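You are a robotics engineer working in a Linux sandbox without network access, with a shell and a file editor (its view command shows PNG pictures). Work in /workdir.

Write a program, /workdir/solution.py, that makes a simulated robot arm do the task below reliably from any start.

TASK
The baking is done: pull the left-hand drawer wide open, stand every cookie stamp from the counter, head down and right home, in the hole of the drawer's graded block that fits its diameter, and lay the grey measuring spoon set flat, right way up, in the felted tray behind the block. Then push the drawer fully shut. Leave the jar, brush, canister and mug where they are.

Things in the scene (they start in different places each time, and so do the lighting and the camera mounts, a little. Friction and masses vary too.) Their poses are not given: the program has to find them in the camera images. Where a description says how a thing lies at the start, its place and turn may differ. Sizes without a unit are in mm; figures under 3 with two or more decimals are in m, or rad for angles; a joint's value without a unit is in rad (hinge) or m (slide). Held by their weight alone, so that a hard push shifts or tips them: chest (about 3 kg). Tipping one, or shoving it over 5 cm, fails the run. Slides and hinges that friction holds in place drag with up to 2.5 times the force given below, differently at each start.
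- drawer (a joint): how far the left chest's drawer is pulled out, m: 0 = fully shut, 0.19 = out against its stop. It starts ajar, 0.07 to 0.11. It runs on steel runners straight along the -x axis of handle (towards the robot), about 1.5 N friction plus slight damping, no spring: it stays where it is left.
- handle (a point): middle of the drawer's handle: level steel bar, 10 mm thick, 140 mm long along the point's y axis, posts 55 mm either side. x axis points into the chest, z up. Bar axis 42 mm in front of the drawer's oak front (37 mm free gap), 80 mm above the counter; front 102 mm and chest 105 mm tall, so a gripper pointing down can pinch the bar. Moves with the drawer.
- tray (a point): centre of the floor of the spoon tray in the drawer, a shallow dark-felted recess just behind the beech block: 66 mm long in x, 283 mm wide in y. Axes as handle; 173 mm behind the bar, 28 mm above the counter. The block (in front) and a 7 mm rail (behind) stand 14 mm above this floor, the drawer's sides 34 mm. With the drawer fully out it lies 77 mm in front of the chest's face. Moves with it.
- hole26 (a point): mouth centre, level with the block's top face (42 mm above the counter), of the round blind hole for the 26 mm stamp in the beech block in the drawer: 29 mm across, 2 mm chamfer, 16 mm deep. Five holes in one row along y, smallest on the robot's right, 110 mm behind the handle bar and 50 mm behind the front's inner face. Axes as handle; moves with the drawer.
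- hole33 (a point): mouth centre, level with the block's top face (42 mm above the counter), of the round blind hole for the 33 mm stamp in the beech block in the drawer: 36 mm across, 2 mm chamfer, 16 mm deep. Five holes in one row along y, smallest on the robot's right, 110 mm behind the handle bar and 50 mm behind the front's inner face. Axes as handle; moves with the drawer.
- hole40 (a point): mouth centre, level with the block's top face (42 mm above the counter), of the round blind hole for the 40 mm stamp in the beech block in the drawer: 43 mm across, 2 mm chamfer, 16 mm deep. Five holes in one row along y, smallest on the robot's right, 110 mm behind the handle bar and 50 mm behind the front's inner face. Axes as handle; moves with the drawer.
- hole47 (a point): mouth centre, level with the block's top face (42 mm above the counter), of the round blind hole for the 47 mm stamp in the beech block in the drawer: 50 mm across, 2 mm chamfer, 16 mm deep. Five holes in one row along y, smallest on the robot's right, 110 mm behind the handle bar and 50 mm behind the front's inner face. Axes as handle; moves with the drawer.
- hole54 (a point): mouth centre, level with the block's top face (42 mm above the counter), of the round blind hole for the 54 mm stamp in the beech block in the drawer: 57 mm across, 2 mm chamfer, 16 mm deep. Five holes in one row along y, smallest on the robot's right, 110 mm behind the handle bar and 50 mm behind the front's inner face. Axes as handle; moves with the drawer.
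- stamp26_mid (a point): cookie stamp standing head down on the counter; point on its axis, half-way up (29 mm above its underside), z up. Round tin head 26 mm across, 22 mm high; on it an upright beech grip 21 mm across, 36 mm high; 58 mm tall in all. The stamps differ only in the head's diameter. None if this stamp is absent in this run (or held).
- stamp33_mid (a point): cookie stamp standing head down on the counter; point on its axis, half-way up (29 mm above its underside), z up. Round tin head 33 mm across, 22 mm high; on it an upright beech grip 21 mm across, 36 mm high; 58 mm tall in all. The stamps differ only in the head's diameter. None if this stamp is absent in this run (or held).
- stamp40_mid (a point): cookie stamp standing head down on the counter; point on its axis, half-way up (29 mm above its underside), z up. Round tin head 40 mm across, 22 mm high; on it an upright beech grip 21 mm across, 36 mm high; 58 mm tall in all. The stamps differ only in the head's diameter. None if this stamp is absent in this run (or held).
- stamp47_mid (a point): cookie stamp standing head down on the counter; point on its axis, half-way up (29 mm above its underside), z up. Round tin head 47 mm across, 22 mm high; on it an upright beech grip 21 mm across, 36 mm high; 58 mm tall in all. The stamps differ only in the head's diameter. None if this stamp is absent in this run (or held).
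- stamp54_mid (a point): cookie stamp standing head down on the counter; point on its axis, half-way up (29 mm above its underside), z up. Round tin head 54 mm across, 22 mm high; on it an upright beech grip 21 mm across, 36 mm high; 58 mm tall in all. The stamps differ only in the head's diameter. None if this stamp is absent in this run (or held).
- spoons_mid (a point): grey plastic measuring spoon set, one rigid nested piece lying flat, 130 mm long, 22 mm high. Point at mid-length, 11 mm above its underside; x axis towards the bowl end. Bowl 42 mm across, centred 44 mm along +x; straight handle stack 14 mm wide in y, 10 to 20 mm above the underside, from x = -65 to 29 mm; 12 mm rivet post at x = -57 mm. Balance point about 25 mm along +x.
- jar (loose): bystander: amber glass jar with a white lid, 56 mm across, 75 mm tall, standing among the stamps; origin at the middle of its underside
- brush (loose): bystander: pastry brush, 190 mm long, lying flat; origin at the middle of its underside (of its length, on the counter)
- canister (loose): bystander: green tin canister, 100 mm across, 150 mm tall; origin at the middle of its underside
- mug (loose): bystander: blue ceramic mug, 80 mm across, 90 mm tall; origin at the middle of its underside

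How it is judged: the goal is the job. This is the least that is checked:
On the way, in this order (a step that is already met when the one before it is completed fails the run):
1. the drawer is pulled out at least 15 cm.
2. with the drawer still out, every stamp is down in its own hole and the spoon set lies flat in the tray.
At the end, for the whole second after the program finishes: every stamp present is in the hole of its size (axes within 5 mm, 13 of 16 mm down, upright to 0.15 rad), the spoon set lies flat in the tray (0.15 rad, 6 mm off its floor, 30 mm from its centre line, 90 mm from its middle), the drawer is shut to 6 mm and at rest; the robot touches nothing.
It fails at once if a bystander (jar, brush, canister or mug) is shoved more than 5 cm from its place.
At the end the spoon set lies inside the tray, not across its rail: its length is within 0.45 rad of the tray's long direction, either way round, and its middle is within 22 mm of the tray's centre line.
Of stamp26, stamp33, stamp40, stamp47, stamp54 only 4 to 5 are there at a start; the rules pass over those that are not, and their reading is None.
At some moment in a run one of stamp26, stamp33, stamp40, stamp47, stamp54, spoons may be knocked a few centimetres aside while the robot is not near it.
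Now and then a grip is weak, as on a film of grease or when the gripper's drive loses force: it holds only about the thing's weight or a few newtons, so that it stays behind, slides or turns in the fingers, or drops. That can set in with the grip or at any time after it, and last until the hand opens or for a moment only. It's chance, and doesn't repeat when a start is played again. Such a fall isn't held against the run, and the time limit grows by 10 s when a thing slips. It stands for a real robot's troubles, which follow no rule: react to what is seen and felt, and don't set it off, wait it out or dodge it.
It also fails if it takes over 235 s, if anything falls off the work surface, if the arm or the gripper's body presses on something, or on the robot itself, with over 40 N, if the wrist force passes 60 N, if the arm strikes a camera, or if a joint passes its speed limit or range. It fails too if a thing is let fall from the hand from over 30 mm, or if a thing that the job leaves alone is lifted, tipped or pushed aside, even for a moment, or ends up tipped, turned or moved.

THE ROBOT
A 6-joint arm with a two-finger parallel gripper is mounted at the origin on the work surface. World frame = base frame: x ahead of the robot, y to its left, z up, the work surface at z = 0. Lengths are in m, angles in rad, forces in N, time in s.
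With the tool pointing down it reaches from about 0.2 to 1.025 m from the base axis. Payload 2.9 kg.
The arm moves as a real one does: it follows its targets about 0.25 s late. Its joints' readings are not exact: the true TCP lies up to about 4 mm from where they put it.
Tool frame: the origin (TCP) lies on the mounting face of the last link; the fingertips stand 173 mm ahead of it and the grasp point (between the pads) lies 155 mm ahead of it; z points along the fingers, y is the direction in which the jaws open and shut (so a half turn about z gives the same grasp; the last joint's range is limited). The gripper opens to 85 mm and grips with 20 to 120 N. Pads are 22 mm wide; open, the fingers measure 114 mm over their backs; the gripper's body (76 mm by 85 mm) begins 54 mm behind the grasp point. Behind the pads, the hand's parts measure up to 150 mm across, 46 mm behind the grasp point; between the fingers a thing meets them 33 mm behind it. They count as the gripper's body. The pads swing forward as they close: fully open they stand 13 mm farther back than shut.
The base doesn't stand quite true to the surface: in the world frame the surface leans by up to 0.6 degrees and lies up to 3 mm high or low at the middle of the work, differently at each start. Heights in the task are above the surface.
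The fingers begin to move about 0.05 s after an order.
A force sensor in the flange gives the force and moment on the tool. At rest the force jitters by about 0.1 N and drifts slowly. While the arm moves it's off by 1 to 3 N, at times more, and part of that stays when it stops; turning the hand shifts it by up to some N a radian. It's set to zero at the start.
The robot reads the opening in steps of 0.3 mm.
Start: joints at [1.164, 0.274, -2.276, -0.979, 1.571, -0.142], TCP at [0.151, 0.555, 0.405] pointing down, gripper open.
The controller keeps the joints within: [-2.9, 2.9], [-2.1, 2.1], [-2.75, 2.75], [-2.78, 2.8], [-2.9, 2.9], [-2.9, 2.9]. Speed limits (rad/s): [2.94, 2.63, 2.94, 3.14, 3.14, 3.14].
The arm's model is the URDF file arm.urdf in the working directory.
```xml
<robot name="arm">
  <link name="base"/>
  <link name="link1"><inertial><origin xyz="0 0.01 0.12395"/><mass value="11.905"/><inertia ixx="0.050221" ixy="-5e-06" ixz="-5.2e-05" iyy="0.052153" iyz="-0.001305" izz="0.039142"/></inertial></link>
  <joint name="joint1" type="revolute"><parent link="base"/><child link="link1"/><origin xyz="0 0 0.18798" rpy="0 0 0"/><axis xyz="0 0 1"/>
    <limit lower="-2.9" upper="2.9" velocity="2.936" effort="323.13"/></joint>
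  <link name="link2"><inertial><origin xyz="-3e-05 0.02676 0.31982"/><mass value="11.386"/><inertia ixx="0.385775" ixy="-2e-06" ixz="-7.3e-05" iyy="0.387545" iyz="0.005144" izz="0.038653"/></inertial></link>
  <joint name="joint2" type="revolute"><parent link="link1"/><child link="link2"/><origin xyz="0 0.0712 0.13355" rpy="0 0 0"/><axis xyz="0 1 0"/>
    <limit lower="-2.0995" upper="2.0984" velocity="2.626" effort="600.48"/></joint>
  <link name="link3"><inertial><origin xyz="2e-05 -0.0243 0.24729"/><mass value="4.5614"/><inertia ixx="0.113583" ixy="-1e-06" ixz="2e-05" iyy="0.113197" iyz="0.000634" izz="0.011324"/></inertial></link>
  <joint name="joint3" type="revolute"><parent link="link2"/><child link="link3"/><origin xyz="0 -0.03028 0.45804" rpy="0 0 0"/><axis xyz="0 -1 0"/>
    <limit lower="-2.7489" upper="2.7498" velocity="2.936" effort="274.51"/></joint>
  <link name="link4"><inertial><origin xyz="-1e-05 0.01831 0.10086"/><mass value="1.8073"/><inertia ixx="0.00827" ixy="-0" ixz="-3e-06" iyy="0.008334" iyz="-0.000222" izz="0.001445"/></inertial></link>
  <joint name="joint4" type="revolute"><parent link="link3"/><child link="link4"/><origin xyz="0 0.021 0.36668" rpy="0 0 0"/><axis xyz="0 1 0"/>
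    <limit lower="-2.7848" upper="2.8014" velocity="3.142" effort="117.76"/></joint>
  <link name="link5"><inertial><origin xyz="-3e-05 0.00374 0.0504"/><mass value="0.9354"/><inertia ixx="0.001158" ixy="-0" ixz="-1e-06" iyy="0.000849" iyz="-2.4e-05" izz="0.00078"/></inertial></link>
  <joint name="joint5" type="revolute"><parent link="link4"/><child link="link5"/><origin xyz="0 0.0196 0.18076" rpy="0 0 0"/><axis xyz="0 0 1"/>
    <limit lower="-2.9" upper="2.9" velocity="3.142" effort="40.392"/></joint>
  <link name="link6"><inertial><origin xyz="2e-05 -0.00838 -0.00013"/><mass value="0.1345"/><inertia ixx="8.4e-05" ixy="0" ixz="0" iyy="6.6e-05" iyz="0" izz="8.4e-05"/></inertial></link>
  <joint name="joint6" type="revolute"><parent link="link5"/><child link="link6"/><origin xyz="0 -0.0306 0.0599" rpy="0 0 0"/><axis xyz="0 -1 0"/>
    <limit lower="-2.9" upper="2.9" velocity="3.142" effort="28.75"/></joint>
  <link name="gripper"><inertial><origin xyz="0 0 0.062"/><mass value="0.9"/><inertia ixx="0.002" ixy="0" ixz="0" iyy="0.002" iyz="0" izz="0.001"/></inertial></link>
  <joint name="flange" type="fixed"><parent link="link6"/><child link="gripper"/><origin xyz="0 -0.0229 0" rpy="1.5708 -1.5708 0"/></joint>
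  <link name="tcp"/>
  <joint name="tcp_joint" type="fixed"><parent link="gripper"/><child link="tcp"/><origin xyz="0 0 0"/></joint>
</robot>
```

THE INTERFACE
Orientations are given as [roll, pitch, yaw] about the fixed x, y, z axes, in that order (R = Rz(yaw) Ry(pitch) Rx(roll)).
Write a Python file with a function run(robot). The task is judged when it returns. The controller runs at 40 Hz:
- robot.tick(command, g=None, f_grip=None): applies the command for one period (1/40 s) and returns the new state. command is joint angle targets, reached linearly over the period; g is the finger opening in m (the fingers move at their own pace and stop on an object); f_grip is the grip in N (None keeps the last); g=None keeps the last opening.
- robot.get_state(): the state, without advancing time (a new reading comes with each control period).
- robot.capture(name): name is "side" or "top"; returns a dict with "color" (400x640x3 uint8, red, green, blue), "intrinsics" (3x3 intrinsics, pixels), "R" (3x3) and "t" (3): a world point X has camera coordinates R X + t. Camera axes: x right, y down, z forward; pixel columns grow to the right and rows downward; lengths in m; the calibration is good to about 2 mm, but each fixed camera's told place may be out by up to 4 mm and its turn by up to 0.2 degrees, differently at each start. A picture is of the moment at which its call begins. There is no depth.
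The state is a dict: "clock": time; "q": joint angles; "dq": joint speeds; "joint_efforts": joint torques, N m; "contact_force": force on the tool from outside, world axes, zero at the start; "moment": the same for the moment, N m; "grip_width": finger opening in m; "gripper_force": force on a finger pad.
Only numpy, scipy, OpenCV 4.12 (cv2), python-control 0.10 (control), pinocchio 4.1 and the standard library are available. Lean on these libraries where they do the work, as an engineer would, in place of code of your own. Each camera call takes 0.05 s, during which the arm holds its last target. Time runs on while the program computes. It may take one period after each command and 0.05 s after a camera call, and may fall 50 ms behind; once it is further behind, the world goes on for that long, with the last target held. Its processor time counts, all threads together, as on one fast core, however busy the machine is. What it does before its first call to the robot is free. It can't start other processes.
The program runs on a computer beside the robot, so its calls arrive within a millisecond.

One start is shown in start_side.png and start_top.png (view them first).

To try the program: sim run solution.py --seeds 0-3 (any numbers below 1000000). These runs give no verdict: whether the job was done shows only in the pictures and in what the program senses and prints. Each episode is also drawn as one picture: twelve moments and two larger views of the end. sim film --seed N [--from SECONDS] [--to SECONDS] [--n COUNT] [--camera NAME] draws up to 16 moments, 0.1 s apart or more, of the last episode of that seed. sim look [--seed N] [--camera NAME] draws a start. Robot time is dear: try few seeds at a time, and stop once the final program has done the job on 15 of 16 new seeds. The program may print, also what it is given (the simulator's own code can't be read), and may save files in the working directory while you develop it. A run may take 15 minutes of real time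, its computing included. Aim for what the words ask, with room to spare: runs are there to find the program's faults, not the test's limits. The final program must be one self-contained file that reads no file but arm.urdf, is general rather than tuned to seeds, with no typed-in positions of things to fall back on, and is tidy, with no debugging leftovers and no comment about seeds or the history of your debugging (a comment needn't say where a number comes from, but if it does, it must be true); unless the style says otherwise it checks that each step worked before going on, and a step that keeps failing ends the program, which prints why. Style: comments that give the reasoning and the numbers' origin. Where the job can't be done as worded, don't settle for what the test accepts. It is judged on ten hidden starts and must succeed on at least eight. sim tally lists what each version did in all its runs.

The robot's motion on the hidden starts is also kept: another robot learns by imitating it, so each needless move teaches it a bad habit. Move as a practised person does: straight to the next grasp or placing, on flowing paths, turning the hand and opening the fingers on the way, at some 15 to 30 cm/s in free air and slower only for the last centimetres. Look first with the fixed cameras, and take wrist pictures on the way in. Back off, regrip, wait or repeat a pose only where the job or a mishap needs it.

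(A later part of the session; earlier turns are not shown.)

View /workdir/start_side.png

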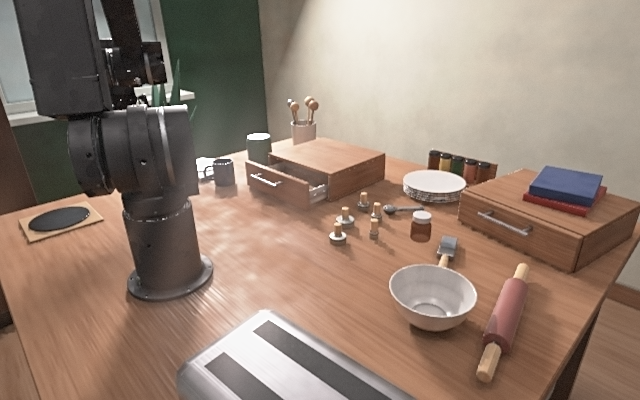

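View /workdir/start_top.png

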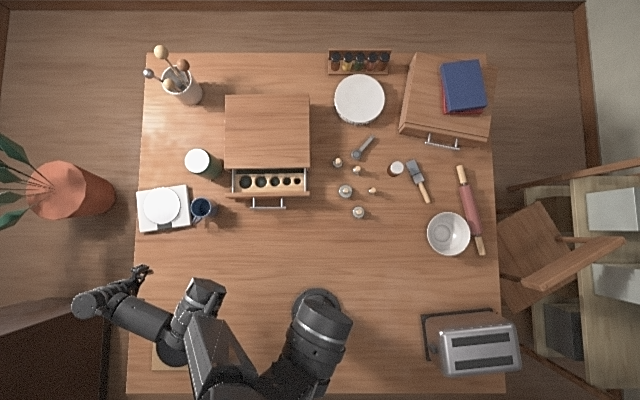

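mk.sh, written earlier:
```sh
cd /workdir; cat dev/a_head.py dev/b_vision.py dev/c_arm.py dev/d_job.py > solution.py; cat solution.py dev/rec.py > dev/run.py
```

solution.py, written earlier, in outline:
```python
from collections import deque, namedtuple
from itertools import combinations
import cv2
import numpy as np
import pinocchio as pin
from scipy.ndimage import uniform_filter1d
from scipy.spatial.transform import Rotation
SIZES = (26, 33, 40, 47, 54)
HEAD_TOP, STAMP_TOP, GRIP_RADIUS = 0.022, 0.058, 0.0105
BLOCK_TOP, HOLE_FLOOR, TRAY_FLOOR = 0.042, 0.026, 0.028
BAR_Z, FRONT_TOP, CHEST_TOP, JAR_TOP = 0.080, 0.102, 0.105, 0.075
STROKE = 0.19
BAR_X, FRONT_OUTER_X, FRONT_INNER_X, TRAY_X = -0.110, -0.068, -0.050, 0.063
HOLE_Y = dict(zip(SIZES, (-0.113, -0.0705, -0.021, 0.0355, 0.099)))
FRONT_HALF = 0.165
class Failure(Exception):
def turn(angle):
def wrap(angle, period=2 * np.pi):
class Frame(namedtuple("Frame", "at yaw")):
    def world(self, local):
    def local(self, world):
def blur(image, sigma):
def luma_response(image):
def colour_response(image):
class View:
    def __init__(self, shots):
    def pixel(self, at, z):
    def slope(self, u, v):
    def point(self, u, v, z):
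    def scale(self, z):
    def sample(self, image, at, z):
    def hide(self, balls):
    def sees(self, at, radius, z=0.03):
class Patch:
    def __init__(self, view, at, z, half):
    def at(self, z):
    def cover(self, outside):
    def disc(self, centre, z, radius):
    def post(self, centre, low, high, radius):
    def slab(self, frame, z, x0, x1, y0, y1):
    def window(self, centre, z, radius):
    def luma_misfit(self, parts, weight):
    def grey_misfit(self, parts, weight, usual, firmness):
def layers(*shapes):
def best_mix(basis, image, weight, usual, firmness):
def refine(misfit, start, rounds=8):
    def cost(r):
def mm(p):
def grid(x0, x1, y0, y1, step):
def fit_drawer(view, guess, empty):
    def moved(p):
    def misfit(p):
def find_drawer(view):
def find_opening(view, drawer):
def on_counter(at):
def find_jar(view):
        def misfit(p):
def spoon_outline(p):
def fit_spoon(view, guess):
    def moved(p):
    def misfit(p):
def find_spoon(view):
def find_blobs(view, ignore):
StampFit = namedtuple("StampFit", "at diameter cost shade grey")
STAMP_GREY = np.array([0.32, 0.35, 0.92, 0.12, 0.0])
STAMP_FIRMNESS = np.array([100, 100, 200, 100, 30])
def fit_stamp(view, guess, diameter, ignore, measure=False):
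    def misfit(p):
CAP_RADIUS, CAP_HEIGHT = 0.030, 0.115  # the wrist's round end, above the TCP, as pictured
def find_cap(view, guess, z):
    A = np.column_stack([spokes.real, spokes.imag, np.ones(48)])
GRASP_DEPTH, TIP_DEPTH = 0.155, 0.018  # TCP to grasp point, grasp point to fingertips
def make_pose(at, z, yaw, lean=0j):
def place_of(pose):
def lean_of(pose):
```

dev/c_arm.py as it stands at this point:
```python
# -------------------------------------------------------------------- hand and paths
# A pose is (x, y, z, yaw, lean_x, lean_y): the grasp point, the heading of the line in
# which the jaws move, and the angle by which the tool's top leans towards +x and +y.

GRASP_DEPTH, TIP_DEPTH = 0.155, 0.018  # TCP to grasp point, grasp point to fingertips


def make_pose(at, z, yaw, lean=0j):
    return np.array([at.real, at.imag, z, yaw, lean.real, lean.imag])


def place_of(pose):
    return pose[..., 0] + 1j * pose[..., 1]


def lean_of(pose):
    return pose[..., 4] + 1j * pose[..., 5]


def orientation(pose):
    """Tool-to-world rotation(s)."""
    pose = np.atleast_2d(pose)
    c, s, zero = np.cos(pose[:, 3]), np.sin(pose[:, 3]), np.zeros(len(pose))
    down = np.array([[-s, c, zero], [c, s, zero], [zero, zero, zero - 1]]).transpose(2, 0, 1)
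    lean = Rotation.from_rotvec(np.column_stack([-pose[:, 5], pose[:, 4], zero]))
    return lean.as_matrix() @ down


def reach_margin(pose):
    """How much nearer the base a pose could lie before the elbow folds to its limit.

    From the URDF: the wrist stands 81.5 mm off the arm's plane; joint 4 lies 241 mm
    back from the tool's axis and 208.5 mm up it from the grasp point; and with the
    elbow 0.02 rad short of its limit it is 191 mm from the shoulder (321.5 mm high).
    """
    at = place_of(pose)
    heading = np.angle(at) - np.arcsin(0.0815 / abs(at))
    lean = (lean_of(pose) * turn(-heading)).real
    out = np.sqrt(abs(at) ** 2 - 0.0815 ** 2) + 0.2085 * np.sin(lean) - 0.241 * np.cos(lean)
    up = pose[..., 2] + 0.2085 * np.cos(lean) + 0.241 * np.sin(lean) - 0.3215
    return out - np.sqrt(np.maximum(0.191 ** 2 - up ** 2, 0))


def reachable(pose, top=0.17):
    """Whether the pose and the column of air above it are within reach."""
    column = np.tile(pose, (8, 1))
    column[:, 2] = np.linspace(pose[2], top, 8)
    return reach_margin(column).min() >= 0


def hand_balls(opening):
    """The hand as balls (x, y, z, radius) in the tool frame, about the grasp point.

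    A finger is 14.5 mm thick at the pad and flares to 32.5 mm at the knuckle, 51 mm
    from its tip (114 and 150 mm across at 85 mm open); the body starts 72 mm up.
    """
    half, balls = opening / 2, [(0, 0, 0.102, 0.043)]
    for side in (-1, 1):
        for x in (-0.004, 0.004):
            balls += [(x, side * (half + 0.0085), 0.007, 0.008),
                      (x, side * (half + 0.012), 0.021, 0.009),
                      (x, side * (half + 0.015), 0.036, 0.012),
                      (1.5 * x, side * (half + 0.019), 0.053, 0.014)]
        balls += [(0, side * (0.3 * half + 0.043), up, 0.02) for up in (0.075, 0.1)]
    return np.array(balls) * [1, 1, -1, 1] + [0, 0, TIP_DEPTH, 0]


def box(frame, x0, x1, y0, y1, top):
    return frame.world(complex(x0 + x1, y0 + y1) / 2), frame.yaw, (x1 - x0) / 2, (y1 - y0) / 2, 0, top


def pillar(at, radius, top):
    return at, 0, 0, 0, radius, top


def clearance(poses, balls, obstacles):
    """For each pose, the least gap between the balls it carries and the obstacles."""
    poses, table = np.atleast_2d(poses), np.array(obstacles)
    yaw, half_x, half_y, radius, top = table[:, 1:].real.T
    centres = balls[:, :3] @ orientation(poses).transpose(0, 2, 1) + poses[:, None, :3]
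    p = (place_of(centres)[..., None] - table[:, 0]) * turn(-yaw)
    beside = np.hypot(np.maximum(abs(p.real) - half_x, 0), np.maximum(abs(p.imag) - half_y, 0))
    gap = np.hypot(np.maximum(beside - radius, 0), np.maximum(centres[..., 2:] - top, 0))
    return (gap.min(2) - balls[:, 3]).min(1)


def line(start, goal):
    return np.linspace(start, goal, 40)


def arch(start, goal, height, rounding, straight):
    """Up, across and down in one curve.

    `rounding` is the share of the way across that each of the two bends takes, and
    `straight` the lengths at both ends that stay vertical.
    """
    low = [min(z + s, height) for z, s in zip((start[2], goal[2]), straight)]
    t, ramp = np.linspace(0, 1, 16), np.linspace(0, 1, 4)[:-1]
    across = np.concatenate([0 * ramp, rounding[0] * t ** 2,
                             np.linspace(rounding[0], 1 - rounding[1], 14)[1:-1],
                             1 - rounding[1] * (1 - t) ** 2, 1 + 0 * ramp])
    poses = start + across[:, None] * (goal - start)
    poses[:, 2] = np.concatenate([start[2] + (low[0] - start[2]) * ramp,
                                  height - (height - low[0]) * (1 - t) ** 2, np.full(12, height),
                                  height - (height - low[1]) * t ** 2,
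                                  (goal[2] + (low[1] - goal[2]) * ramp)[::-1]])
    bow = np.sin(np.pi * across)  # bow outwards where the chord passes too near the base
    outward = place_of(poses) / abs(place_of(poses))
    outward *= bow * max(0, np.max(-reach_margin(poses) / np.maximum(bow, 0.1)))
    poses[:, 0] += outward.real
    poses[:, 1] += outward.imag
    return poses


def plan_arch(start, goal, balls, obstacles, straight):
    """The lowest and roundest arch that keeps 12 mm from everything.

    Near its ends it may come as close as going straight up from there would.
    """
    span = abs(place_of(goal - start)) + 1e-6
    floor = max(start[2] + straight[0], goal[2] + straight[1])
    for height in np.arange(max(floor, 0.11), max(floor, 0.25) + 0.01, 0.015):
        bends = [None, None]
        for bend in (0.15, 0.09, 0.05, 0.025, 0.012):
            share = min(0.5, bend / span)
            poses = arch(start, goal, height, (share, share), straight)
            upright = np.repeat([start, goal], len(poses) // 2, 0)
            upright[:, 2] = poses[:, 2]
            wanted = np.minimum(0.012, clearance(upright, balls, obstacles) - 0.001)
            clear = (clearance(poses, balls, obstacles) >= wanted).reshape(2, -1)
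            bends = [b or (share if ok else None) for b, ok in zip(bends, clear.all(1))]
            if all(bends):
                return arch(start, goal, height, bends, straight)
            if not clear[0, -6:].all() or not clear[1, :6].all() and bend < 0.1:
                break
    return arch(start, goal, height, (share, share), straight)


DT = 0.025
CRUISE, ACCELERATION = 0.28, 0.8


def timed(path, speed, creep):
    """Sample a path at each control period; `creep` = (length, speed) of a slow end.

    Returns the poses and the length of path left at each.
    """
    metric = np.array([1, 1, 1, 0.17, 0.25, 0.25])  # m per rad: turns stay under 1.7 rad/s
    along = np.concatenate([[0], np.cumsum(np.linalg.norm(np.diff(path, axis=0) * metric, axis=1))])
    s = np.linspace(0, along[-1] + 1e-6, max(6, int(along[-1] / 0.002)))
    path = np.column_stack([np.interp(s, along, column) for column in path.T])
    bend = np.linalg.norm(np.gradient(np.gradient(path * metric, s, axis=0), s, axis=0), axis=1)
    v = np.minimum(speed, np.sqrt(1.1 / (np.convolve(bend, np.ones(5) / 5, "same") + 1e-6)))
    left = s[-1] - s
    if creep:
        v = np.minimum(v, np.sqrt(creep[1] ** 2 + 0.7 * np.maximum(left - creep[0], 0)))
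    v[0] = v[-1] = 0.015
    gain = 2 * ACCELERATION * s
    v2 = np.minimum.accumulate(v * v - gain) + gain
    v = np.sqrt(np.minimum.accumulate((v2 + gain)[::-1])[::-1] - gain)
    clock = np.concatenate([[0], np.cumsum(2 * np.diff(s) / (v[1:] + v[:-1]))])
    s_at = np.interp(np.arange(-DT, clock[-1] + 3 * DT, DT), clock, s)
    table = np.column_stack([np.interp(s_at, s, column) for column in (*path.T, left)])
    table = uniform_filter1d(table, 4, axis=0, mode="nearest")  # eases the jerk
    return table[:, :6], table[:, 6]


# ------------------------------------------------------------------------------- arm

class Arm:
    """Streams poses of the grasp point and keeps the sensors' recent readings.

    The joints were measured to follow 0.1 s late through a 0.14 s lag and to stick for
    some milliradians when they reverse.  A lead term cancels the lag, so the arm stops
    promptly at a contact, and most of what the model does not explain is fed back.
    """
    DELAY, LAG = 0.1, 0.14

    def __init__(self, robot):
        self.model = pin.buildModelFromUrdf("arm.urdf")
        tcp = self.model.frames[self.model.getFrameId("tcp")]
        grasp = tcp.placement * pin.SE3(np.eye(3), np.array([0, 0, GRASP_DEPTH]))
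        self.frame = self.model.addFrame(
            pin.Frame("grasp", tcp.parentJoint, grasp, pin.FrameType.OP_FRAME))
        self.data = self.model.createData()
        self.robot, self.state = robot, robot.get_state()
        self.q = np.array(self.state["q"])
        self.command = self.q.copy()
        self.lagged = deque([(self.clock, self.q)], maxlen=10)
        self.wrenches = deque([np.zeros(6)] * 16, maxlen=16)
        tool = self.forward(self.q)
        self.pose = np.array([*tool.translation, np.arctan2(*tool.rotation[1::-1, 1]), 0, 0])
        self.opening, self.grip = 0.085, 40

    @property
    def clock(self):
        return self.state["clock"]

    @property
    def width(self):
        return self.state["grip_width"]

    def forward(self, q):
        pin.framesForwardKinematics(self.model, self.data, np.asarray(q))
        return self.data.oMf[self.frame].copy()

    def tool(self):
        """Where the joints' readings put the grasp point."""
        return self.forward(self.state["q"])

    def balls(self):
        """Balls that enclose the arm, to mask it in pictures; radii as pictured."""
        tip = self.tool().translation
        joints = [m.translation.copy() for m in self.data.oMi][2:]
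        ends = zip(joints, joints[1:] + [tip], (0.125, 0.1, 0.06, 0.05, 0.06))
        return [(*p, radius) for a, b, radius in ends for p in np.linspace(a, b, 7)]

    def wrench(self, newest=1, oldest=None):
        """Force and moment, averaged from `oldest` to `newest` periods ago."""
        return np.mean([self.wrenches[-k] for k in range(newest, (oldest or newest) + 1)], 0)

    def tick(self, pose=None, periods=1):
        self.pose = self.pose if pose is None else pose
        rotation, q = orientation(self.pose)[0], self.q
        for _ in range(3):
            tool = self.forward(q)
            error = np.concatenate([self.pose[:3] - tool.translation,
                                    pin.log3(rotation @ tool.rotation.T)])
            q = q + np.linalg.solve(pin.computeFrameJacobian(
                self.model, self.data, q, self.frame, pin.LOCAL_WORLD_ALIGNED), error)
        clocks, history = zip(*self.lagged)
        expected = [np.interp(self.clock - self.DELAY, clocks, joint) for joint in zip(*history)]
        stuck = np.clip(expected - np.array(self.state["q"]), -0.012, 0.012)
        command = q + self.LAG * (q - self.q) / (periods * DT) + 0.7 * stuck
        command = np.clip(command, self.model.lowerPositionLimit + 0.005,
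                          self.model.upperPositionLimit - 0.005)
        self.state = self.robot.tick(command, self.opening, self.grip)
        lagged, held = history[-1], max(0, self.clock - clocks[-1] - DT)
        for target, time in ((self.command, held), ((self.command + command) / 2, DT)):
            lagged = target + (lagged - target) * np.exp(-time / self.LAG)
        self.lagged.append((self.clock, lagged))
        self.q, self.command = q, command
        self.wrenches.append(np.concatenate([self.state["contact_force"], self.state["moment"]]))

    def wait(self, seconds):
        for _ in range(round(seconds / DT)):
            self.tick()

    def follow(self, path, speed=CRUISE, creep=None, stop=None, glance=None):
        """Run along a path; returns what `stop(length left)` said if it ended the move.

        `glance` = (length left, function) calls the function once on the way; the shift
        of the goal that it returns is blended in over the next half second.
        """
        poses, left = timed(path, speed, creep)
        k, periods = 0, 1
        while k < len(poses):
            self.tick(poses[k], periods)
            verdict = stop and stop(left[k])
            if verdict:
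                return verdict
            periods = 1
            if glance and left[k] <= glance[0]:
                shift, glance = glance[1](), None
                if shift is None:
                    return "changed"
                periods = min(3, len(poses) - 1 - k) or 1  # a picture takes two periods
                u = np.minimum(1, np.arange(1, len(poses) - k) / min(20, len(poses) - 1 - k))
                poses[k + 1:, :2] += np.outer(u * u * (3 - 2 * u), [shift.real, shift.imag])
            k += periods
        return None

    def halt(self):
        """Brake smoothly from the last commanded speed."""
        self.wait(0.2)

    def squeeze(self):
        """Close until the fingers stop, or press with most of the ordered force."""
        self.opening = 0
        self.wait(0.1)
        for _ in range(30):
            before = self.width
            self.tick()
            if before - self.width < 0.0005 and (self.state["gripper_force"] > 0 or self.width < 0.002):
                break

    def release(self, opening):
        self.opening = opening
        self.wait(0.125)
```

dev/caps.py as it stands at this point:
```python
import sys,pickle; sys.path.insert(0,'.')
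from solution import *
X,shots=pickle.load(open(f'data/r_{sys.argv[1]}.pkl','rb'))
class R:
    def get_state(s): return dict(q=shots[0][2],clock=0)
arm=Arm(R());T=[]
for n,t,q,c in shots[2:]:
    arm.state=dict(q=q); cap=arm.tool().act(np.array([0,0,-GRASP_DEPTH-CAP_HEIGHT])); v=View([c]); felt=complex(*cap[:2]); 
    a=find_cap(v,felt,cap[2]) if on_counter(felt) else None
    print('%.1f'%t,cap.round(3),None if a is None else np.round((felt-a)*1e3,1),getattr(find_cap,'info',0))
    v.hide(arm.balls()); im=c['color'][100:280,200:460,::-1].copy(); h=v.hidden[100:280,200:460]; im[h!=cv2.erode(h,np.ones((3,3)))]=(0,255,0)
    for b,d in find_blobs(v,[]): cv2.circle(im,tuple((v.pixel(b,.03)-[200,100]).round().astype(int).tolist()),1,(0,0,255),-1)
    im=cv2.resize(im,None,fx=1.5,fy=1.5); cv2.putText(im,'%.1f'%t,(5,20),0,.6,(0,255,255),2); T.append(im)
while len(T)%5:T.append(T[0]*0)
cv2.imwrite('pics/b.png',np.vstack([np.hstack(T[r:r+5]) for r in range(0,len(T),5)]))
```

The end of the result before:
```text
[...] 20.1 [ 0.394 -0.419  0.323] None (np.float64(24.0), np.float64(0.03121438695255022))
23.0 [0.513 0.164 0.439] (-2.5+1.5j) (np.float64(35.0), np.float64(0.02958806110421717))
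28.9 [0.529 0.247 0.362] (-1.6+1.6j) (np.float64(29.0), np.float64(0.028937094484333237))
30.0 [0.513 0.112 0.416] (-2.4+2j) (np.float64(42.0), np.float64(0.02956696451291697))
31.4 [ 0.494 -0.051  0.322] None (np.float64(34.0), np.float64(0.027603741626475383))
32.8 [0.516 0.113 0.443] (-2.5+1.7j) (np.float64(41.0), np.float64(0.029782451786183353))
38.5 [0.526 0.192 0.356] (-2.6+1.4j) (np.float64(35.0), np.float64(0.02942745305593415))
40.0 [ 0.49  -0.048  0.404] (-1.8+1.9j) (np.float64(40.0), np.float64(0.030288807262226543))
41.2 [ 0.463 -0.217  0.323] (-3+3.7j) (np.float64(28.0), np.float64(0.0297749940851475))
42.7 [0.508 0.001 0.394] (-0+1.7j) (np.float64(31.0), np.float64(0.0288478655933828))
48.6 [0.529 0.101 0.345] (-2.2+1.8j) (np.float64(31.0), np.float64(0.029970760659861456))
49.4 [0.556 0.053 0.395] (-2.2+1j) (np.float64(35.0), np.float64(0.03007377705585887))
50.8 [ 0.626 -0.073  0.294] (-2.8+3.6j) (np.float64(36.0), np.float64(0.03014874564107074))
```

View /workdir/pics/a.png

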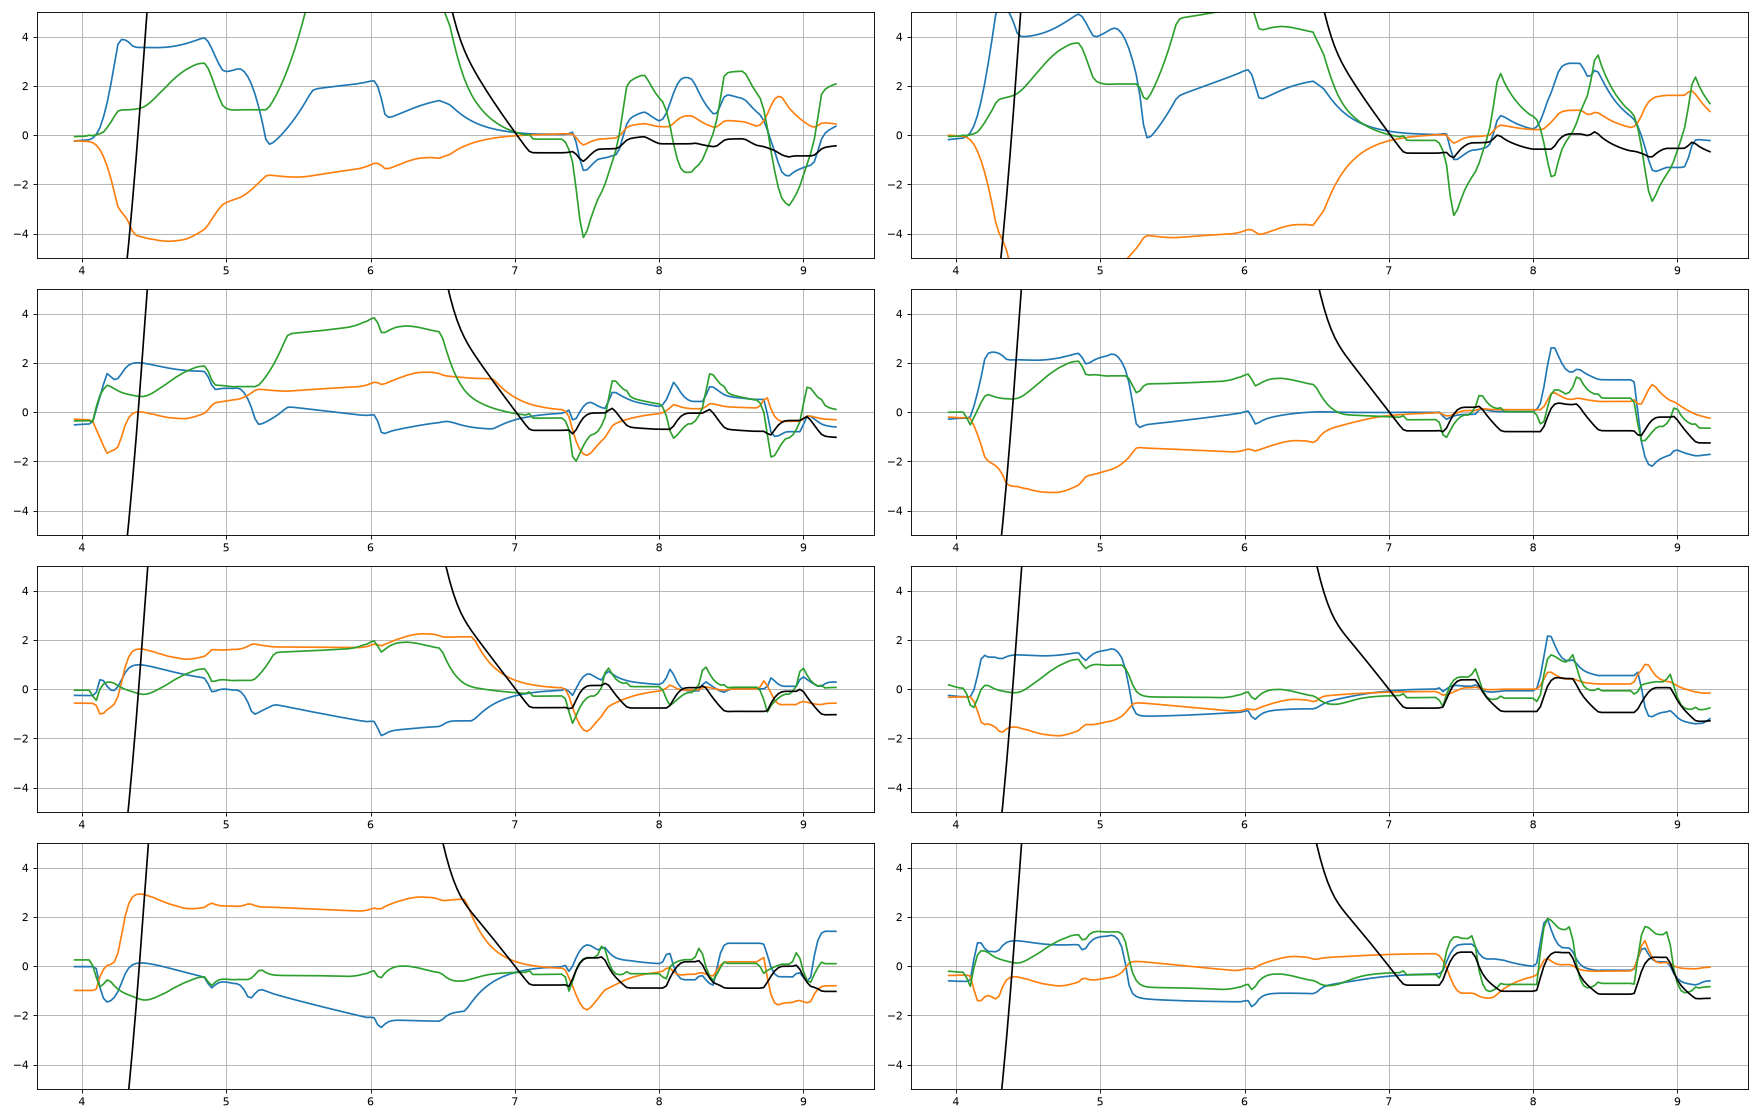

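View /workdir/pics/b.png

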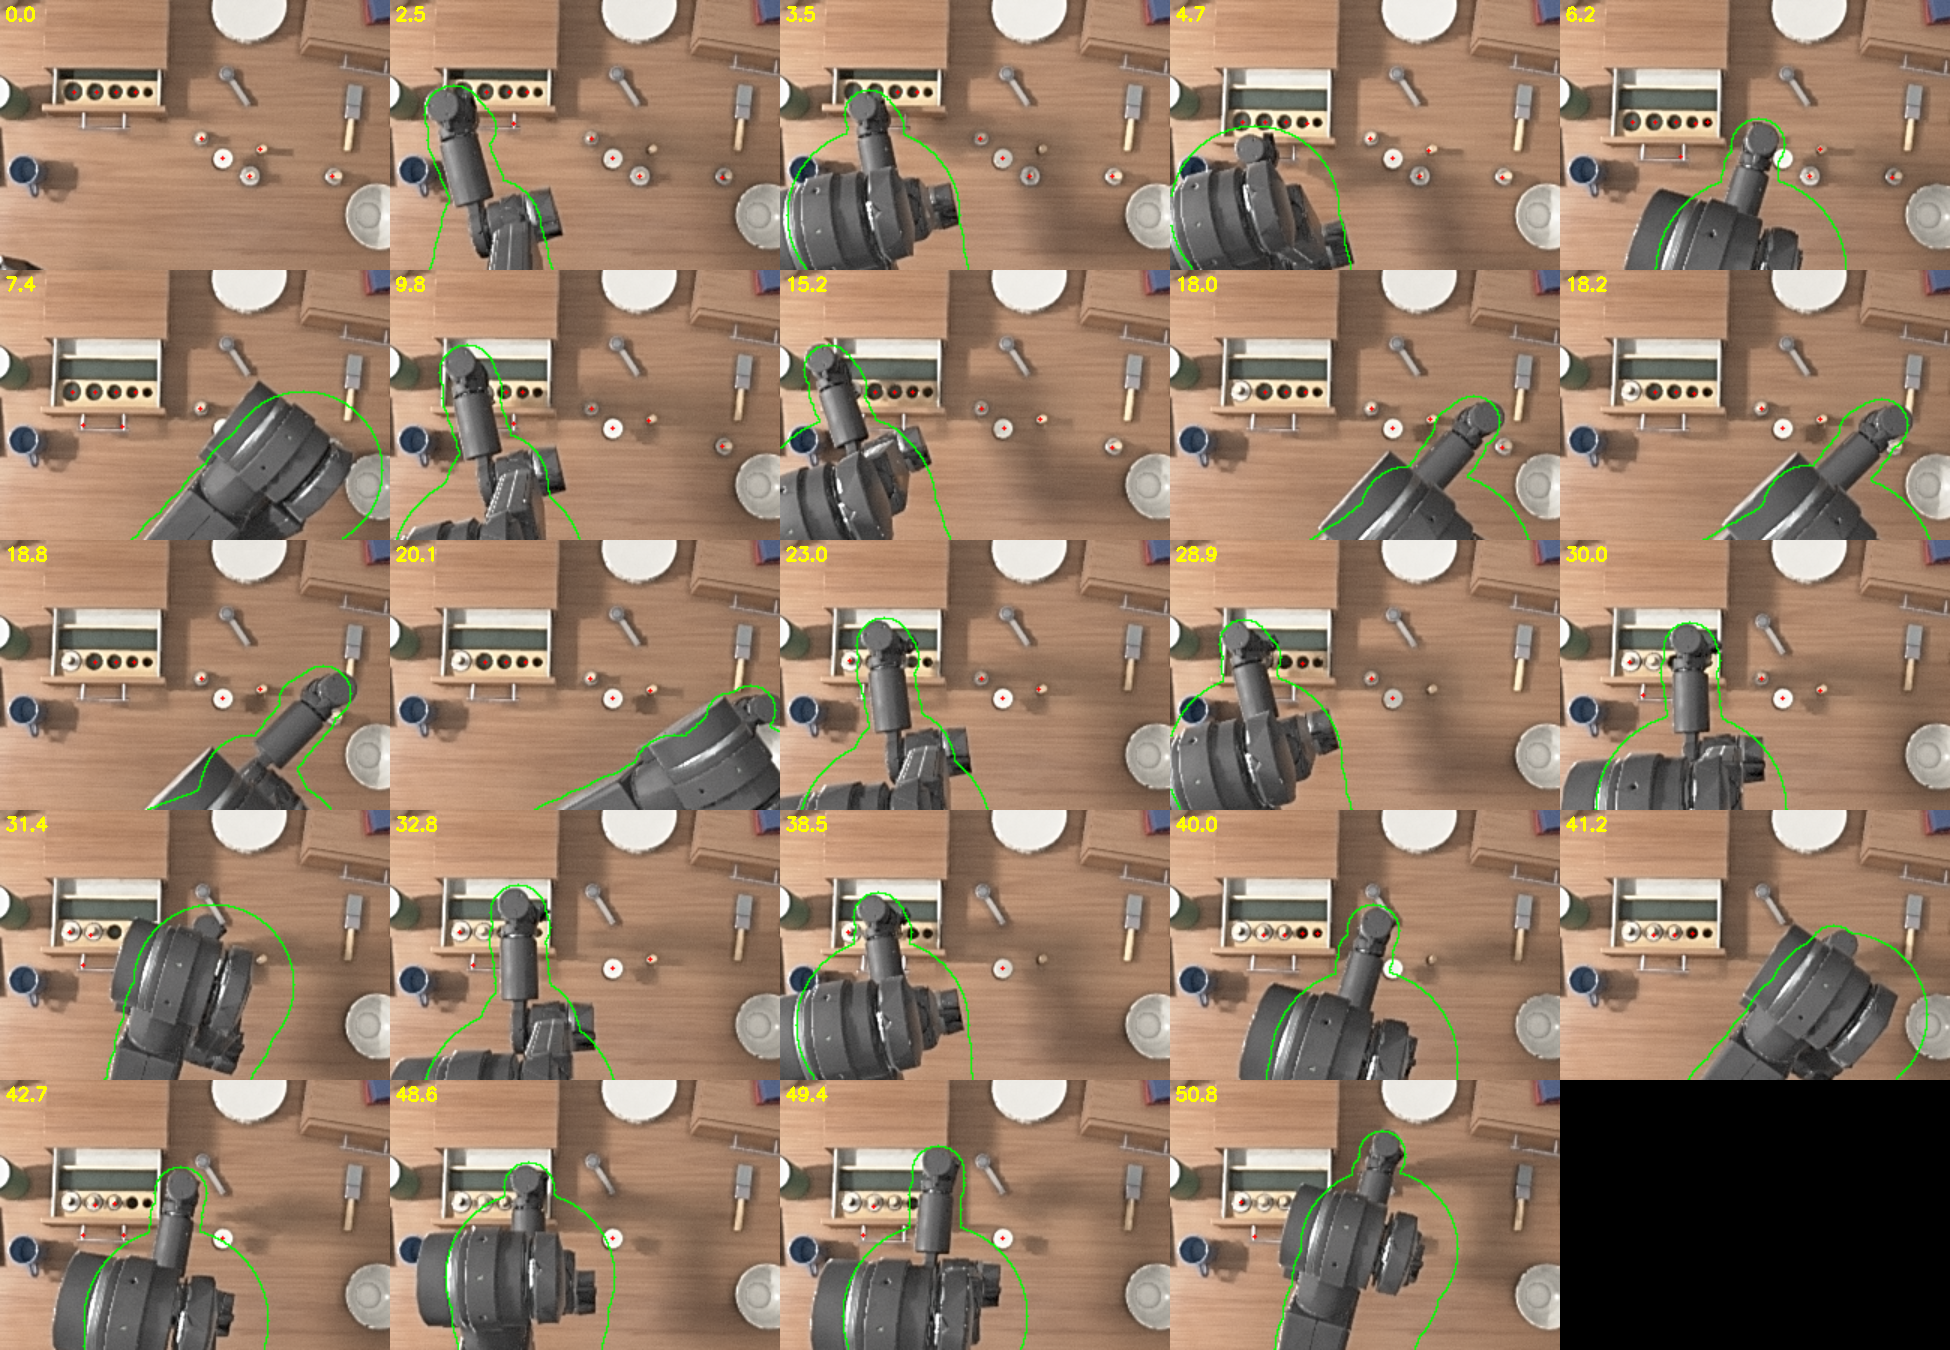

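```bash
cd /workdir; python3 - <<'E'
s=open('dev/c_arm.py').read()
a=s.index("        clocks, history = zip"); b=s.index("        self.wrenches.append(")
s=s[:a]+'''        # Offset each joint by its dead band in its direction of travel, less what the
        # servo's integrator has taken over; that only runs when slow and out of contact.
        self.heading = np.clip(self.heading + (q - self.q) / 0.0002, -1, 1)
        offset = (self.offset + self.DEAD_BAND * self.heading - self.integral) / 2
        if abs(q - self.q).max() < 0.3 * periods * DT and np.linalg.norm(self.wrench()[:3]) < 4:
            self.integral = self.integral + 5 * DT * offset
        rate = (q - self.q) / (periods * DT) + (offset - self.offset) / DT
        command = np.clip(q + offset + self.LAG * rate, self.model.lowerPositionLimit + 0.002,
                          self.model.upperPositionLimit - 0.002)
        self.state = self.robot.tick(command, self.opening, self.grip)
        self.q, self.offset = q, offset
'''+s[b:]
a=s.index("    The joints were measured"); b=s.index("    def __init__(self, robot)")
s=s[:a]+'''    Logged motion shows the joints following 0.1 s late through a 0.14 s lag, with a
    friction dead band that an integrator works off at 5/s.  The commands undo the lag
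    and about 70 % of the dead band, so millimetre moves happen and stops are prompt.
    """
    LAG = 0.14
    DEAD_BAND = np.array([2.2, 4.3, 3.2, 2.5, 3.0, 2.8]) * 1e-3

'''+s[b:]
s=s.replace('''        self.command = self.q.copy()
        self.lagged = deque([(self.clock, self.q)], maxlen=10)
''','''        self.heading = self.offset = self.integral = np.zeros(6)
''')
a=s.index('        tip = self.tool().translation'); b=s.index("    def wrench(")
s=s[:a]+'''        self.tool()
        return np.array([(*self.data.oMi[joint].act(p), radius) for joint, a, b, radius in self.HULL
                         for p in np.linspace(a, b, 6)])

'''+s[b:]
s=s.replace('''* 1e-3

    def __init__''','''* 1e-3
    # Capsules round the arm, sized from the pictures: joint, two ends in its frame, radius.
    HULL = ((2, (0, 0.03, 0), (0, 0.03, 0.4), 0.08),
            (3, (0, -0.04, 0), (0, 0.07, 0), 0.088),
            (3, (0, -0.02, 0), (0, -0.03, 0.367), 0.058),
            (4, (0, -0.085, 0), (0, 0.02, 0), 0.062),
            (4, (0, 0.02, 0), (0, 0.02, 0.24), 0.048),
            (6, (0, 0.07, 0), (0, -0.17, 0), 0.045),
            (6, (-0.055, -0.12, 0), (0.055, -0.12, 0), 0.04),
            (6, (0, -0.12, -0.04), (0, -0.12, 0.04), 0.03))

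    def __init__''').replace("Balls that enclose the arm, to mask it in pictures; radii as pictured.","Balls (x, y, z, radius) that enclose the arm, to mask it in pictures.")
open('dev/c_arm.py','w').write(s)
E
sh dev/mk.sh; python3 dev/caps.py 545472 >/dev/null
cat > dev/rep.py <<'E'
import sys,pickle; sys.path.insert(0,'.')
from solution import *
X,shots=pickle.load(open(f'data/r_{sys.argv[1]}.pkl','rb'))
class R:
    k=0
    def get_state(s): return dict(q=shots[0][2],clock=0)
    def capture(s,n): s.k+=1; return shots[s.k-1][3]
J=Job(R()); D=J.drawer
for n,t,q,c in shots[3:]:
    J.arm.state=dict(q=q,clock=t); v=J.look(); o='%5.1f '%t
    for s,at in J.stamps.items():
        if v.sees(at,.03):
            f=J.refit(v,s); pk=v.sample(blur(v.grey,1.6),at+grid(-.01,.011,-.01,.011,.002),.03).max(); o+='%d:%s c%3.0f s%.2f pk%.2f | '%(s,np.round((f.at-at)*1e3,1),f.cost,f.shade[0]/f.shade[-1],pk)
    if v.sees(J.spoon.at,.06):
        f=fit_spoon(v,J.spoon); o+=' sp '+str(f and (np.round((f.at-J.spoon.at)*1e3,1).item(),round(f.yaw-J.spoon.yaw,3).item()))
    print(o)
E
python3 dev/rep.py 545472
```

View /workdir/pics/b.png

```text
  0.0 s  stamps (26, 40, 47, 54), measured [22.3 40.9 47.1 55.2] mm
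  2.5 26:(0.1-1.1j) c424 s1.66 pk0.10 | 40:(0.2-0.4j) c746 s1.33 pk0.49 | 47:(-0-0.5j) c430 s1.68 pk0.64 | 54:(0.2+0.2j) c540 s2.02 pk0.70 |  sp (0.1j, -0.001)
  3.5 26:(0.2-1.2j) c523 s1.45 pk0.07 | 40:(-0.8-0j) c375 s1.49 pk0.47 | 47:(0.1+0.1j) c658 s1.86 pk0.64 | 54:(-0.1-0.1j) c558 s1.50 pk0.70 |  sp ((-0+0j), 0.0)
  4.7 26:(-0+0.1j) c800 s1.55 pk0.29 | 40:(-0.4+0j) c953 s1.69 pk0.59 | 47:(-0.1+0.1j) c653 s1.84 pk0.63 | 54:(-0.3+0.1j) c544 s1.81 pk0.69 |  sp ((-0.1+0j), -0.001)
  6.2 26:(0.4-1.4j) c730 s1.28 pk0.16 | 47:(-0.1-0.2j) c368 s1.75 pk0.61 | 54:(-0.1-0j) c752 s1.90 pk0.72 |  sp ((-0+0j), 0.0)
  7.4 40:0.4j c956 s1.81 pk0.53 |  sp (0.1j, 0.001)
  9.8 26:0.4j c345 s1.71 pk0.21 | 40:(-0.5-0.8j) c425 s1.37 pk0.44 | 47:(-0-1.2j) c335 s1.79 pk0.55 | 54:(1.2+2.3j) c1891 s1.07 pk-0.00 |  sp ((-0.1+0j), -0.005)
 15.2 26:(-0.1+1.3j) c437 s1.85 pk0.29 | 40:(-0.5-0.8j) c480 s1.33 pk0.48 | 47:(-0-0.1j) c679 s1.86 pk0.62 | 54:(1+1.8j) c1836 s0.98 pk-0.00 |  sp (0.2j, -0.001)
 18.0 40:(-0.7-0.4j) c918 s1.74 pk0.53 | 47:(-0.5-0.9j) c925 s1.58 pk0.61 |  sp ((-0+0j), -0.001)
 18.2 26:(0.2+1.3j) c807 s1.79 pk0.27 | 40:(-0.9-0.1j) c920 s1.74 pk0.54 | 54:(-4.5+3.3j) c4189 s1.21 pk-0.16 |  sp ((-0+0j), -0.001)
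 18.8 26:0.3j c795 s1.79 pk0.27 | 40:(-0.7-0.2j) c917 s1.75 pk0.55 | 54:(2.8+3.4j) c2141 s1.06 pk-0.04 |  sp ((-0.1+0j), -0.0)
 20.1 26:(-0.3+0.4j) c760 s1.74 pk0.28 | 40:(-0.5+0.1j) c869 s1.78 pk0.54 | 54:(1.6+3j) c2041 s1.08 pk-0.01 |  sp ((-0.1+0j), -0.001)
 23.0 26:0.4j c396 s1.72 pk0.23 | 40:(-0.1-0.4j) c493 s1.53 pk0.46 | 47:(-0.3+2.6j) c1615 s1.01 pk0.01 | 54:(0.9+2.4j) c1878 s1.07 pk-0.00 |  sp ((-0.1-0j), -0.001)
 28.9 26:(0.3-0.9j) c426 s1.60 pk0.12 | 40:(-0.1-0.2j) c543 s1.73 pk0.43 | 47:(-0.5+1.8j) c1588 s1.01 pk0.01 | 54:(1.1+1.6j) c1839 s1.02 pk-0.01 |  sp ((-2.9+9.7j), 0.004)
 30.0 26:(0.2+0.5j) c372 s1.74 pk0.23 | 40:(-0.8-1.1j) c690 s1.46 pk0.42 | 47:(-0.7+1.1j) c1632 s1.01 pk0.01 | 54:(-0.2+0.4j) c1910 s1.06 pk-0.00 |  sp None
 31.4 47:(-0.1+2.7j) c1653 s1.01 pk0.01 |  sp None
 32.8 26:(0.2+0.2j) c419 s1.77 pk0.24 | 40:(-0.5+0.1j) c1562 s0.99 pk-0.00 | 47:(-0.6+3j) c1593 s1.02 pk0.01 | 54:(1.1+2.3j) c1883 s1.06 pk-0.01 |  sp None
 38.5 26:(-0-1.6j) c563 s1.41 pk0.07 | 40:(1.2+1.6j) c1515 s1.03 pk0.00 | 47:(-0.4+2.7j) c1584 s1.01 pk0.01 | 54:(0.9+2.1j) c1836 s1.03 pk-0.00 |  sp None
 40.0 26:(-0.9-1.1j) c793 s1.27 pk0.07 | 47:(-0.7+4j) c1554 s1.02 pk0.01 | 54:(0.1+1j) c1900 s1.08 pk-0.00 | 
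 41.2  sp None
 42.7 26:0j c719 s0.99 pk0.02 | 47:(-0.6+3j) c1600 s1.02 pk0.01 | 54:(0.5+1j) c1908 s1.07 pk-0.00 |  sp None
 48.6 26:0j c744 s1.02 pk0.01 | 47:(-0.2+1.7j) c1652 s1.01 pk0.00 | 54:(-1.3+1.4j) c1901 s1.11 pk-0.01 |  sp None
 49.4 26:0j c841 s1.03 pk0.01 | 40:(-0.1-0.5j) c1752 s1.05 pk-0.01 | 47:(-0.4+1.8j) c1619 s1.01 pk0.01 | 54:(0.1+0.6j) c1914 s1.07 pk-0.00 |  sp None
 50.8 47:(-0.6+1.4j) c1637 s1.00 pk0.01 |
```

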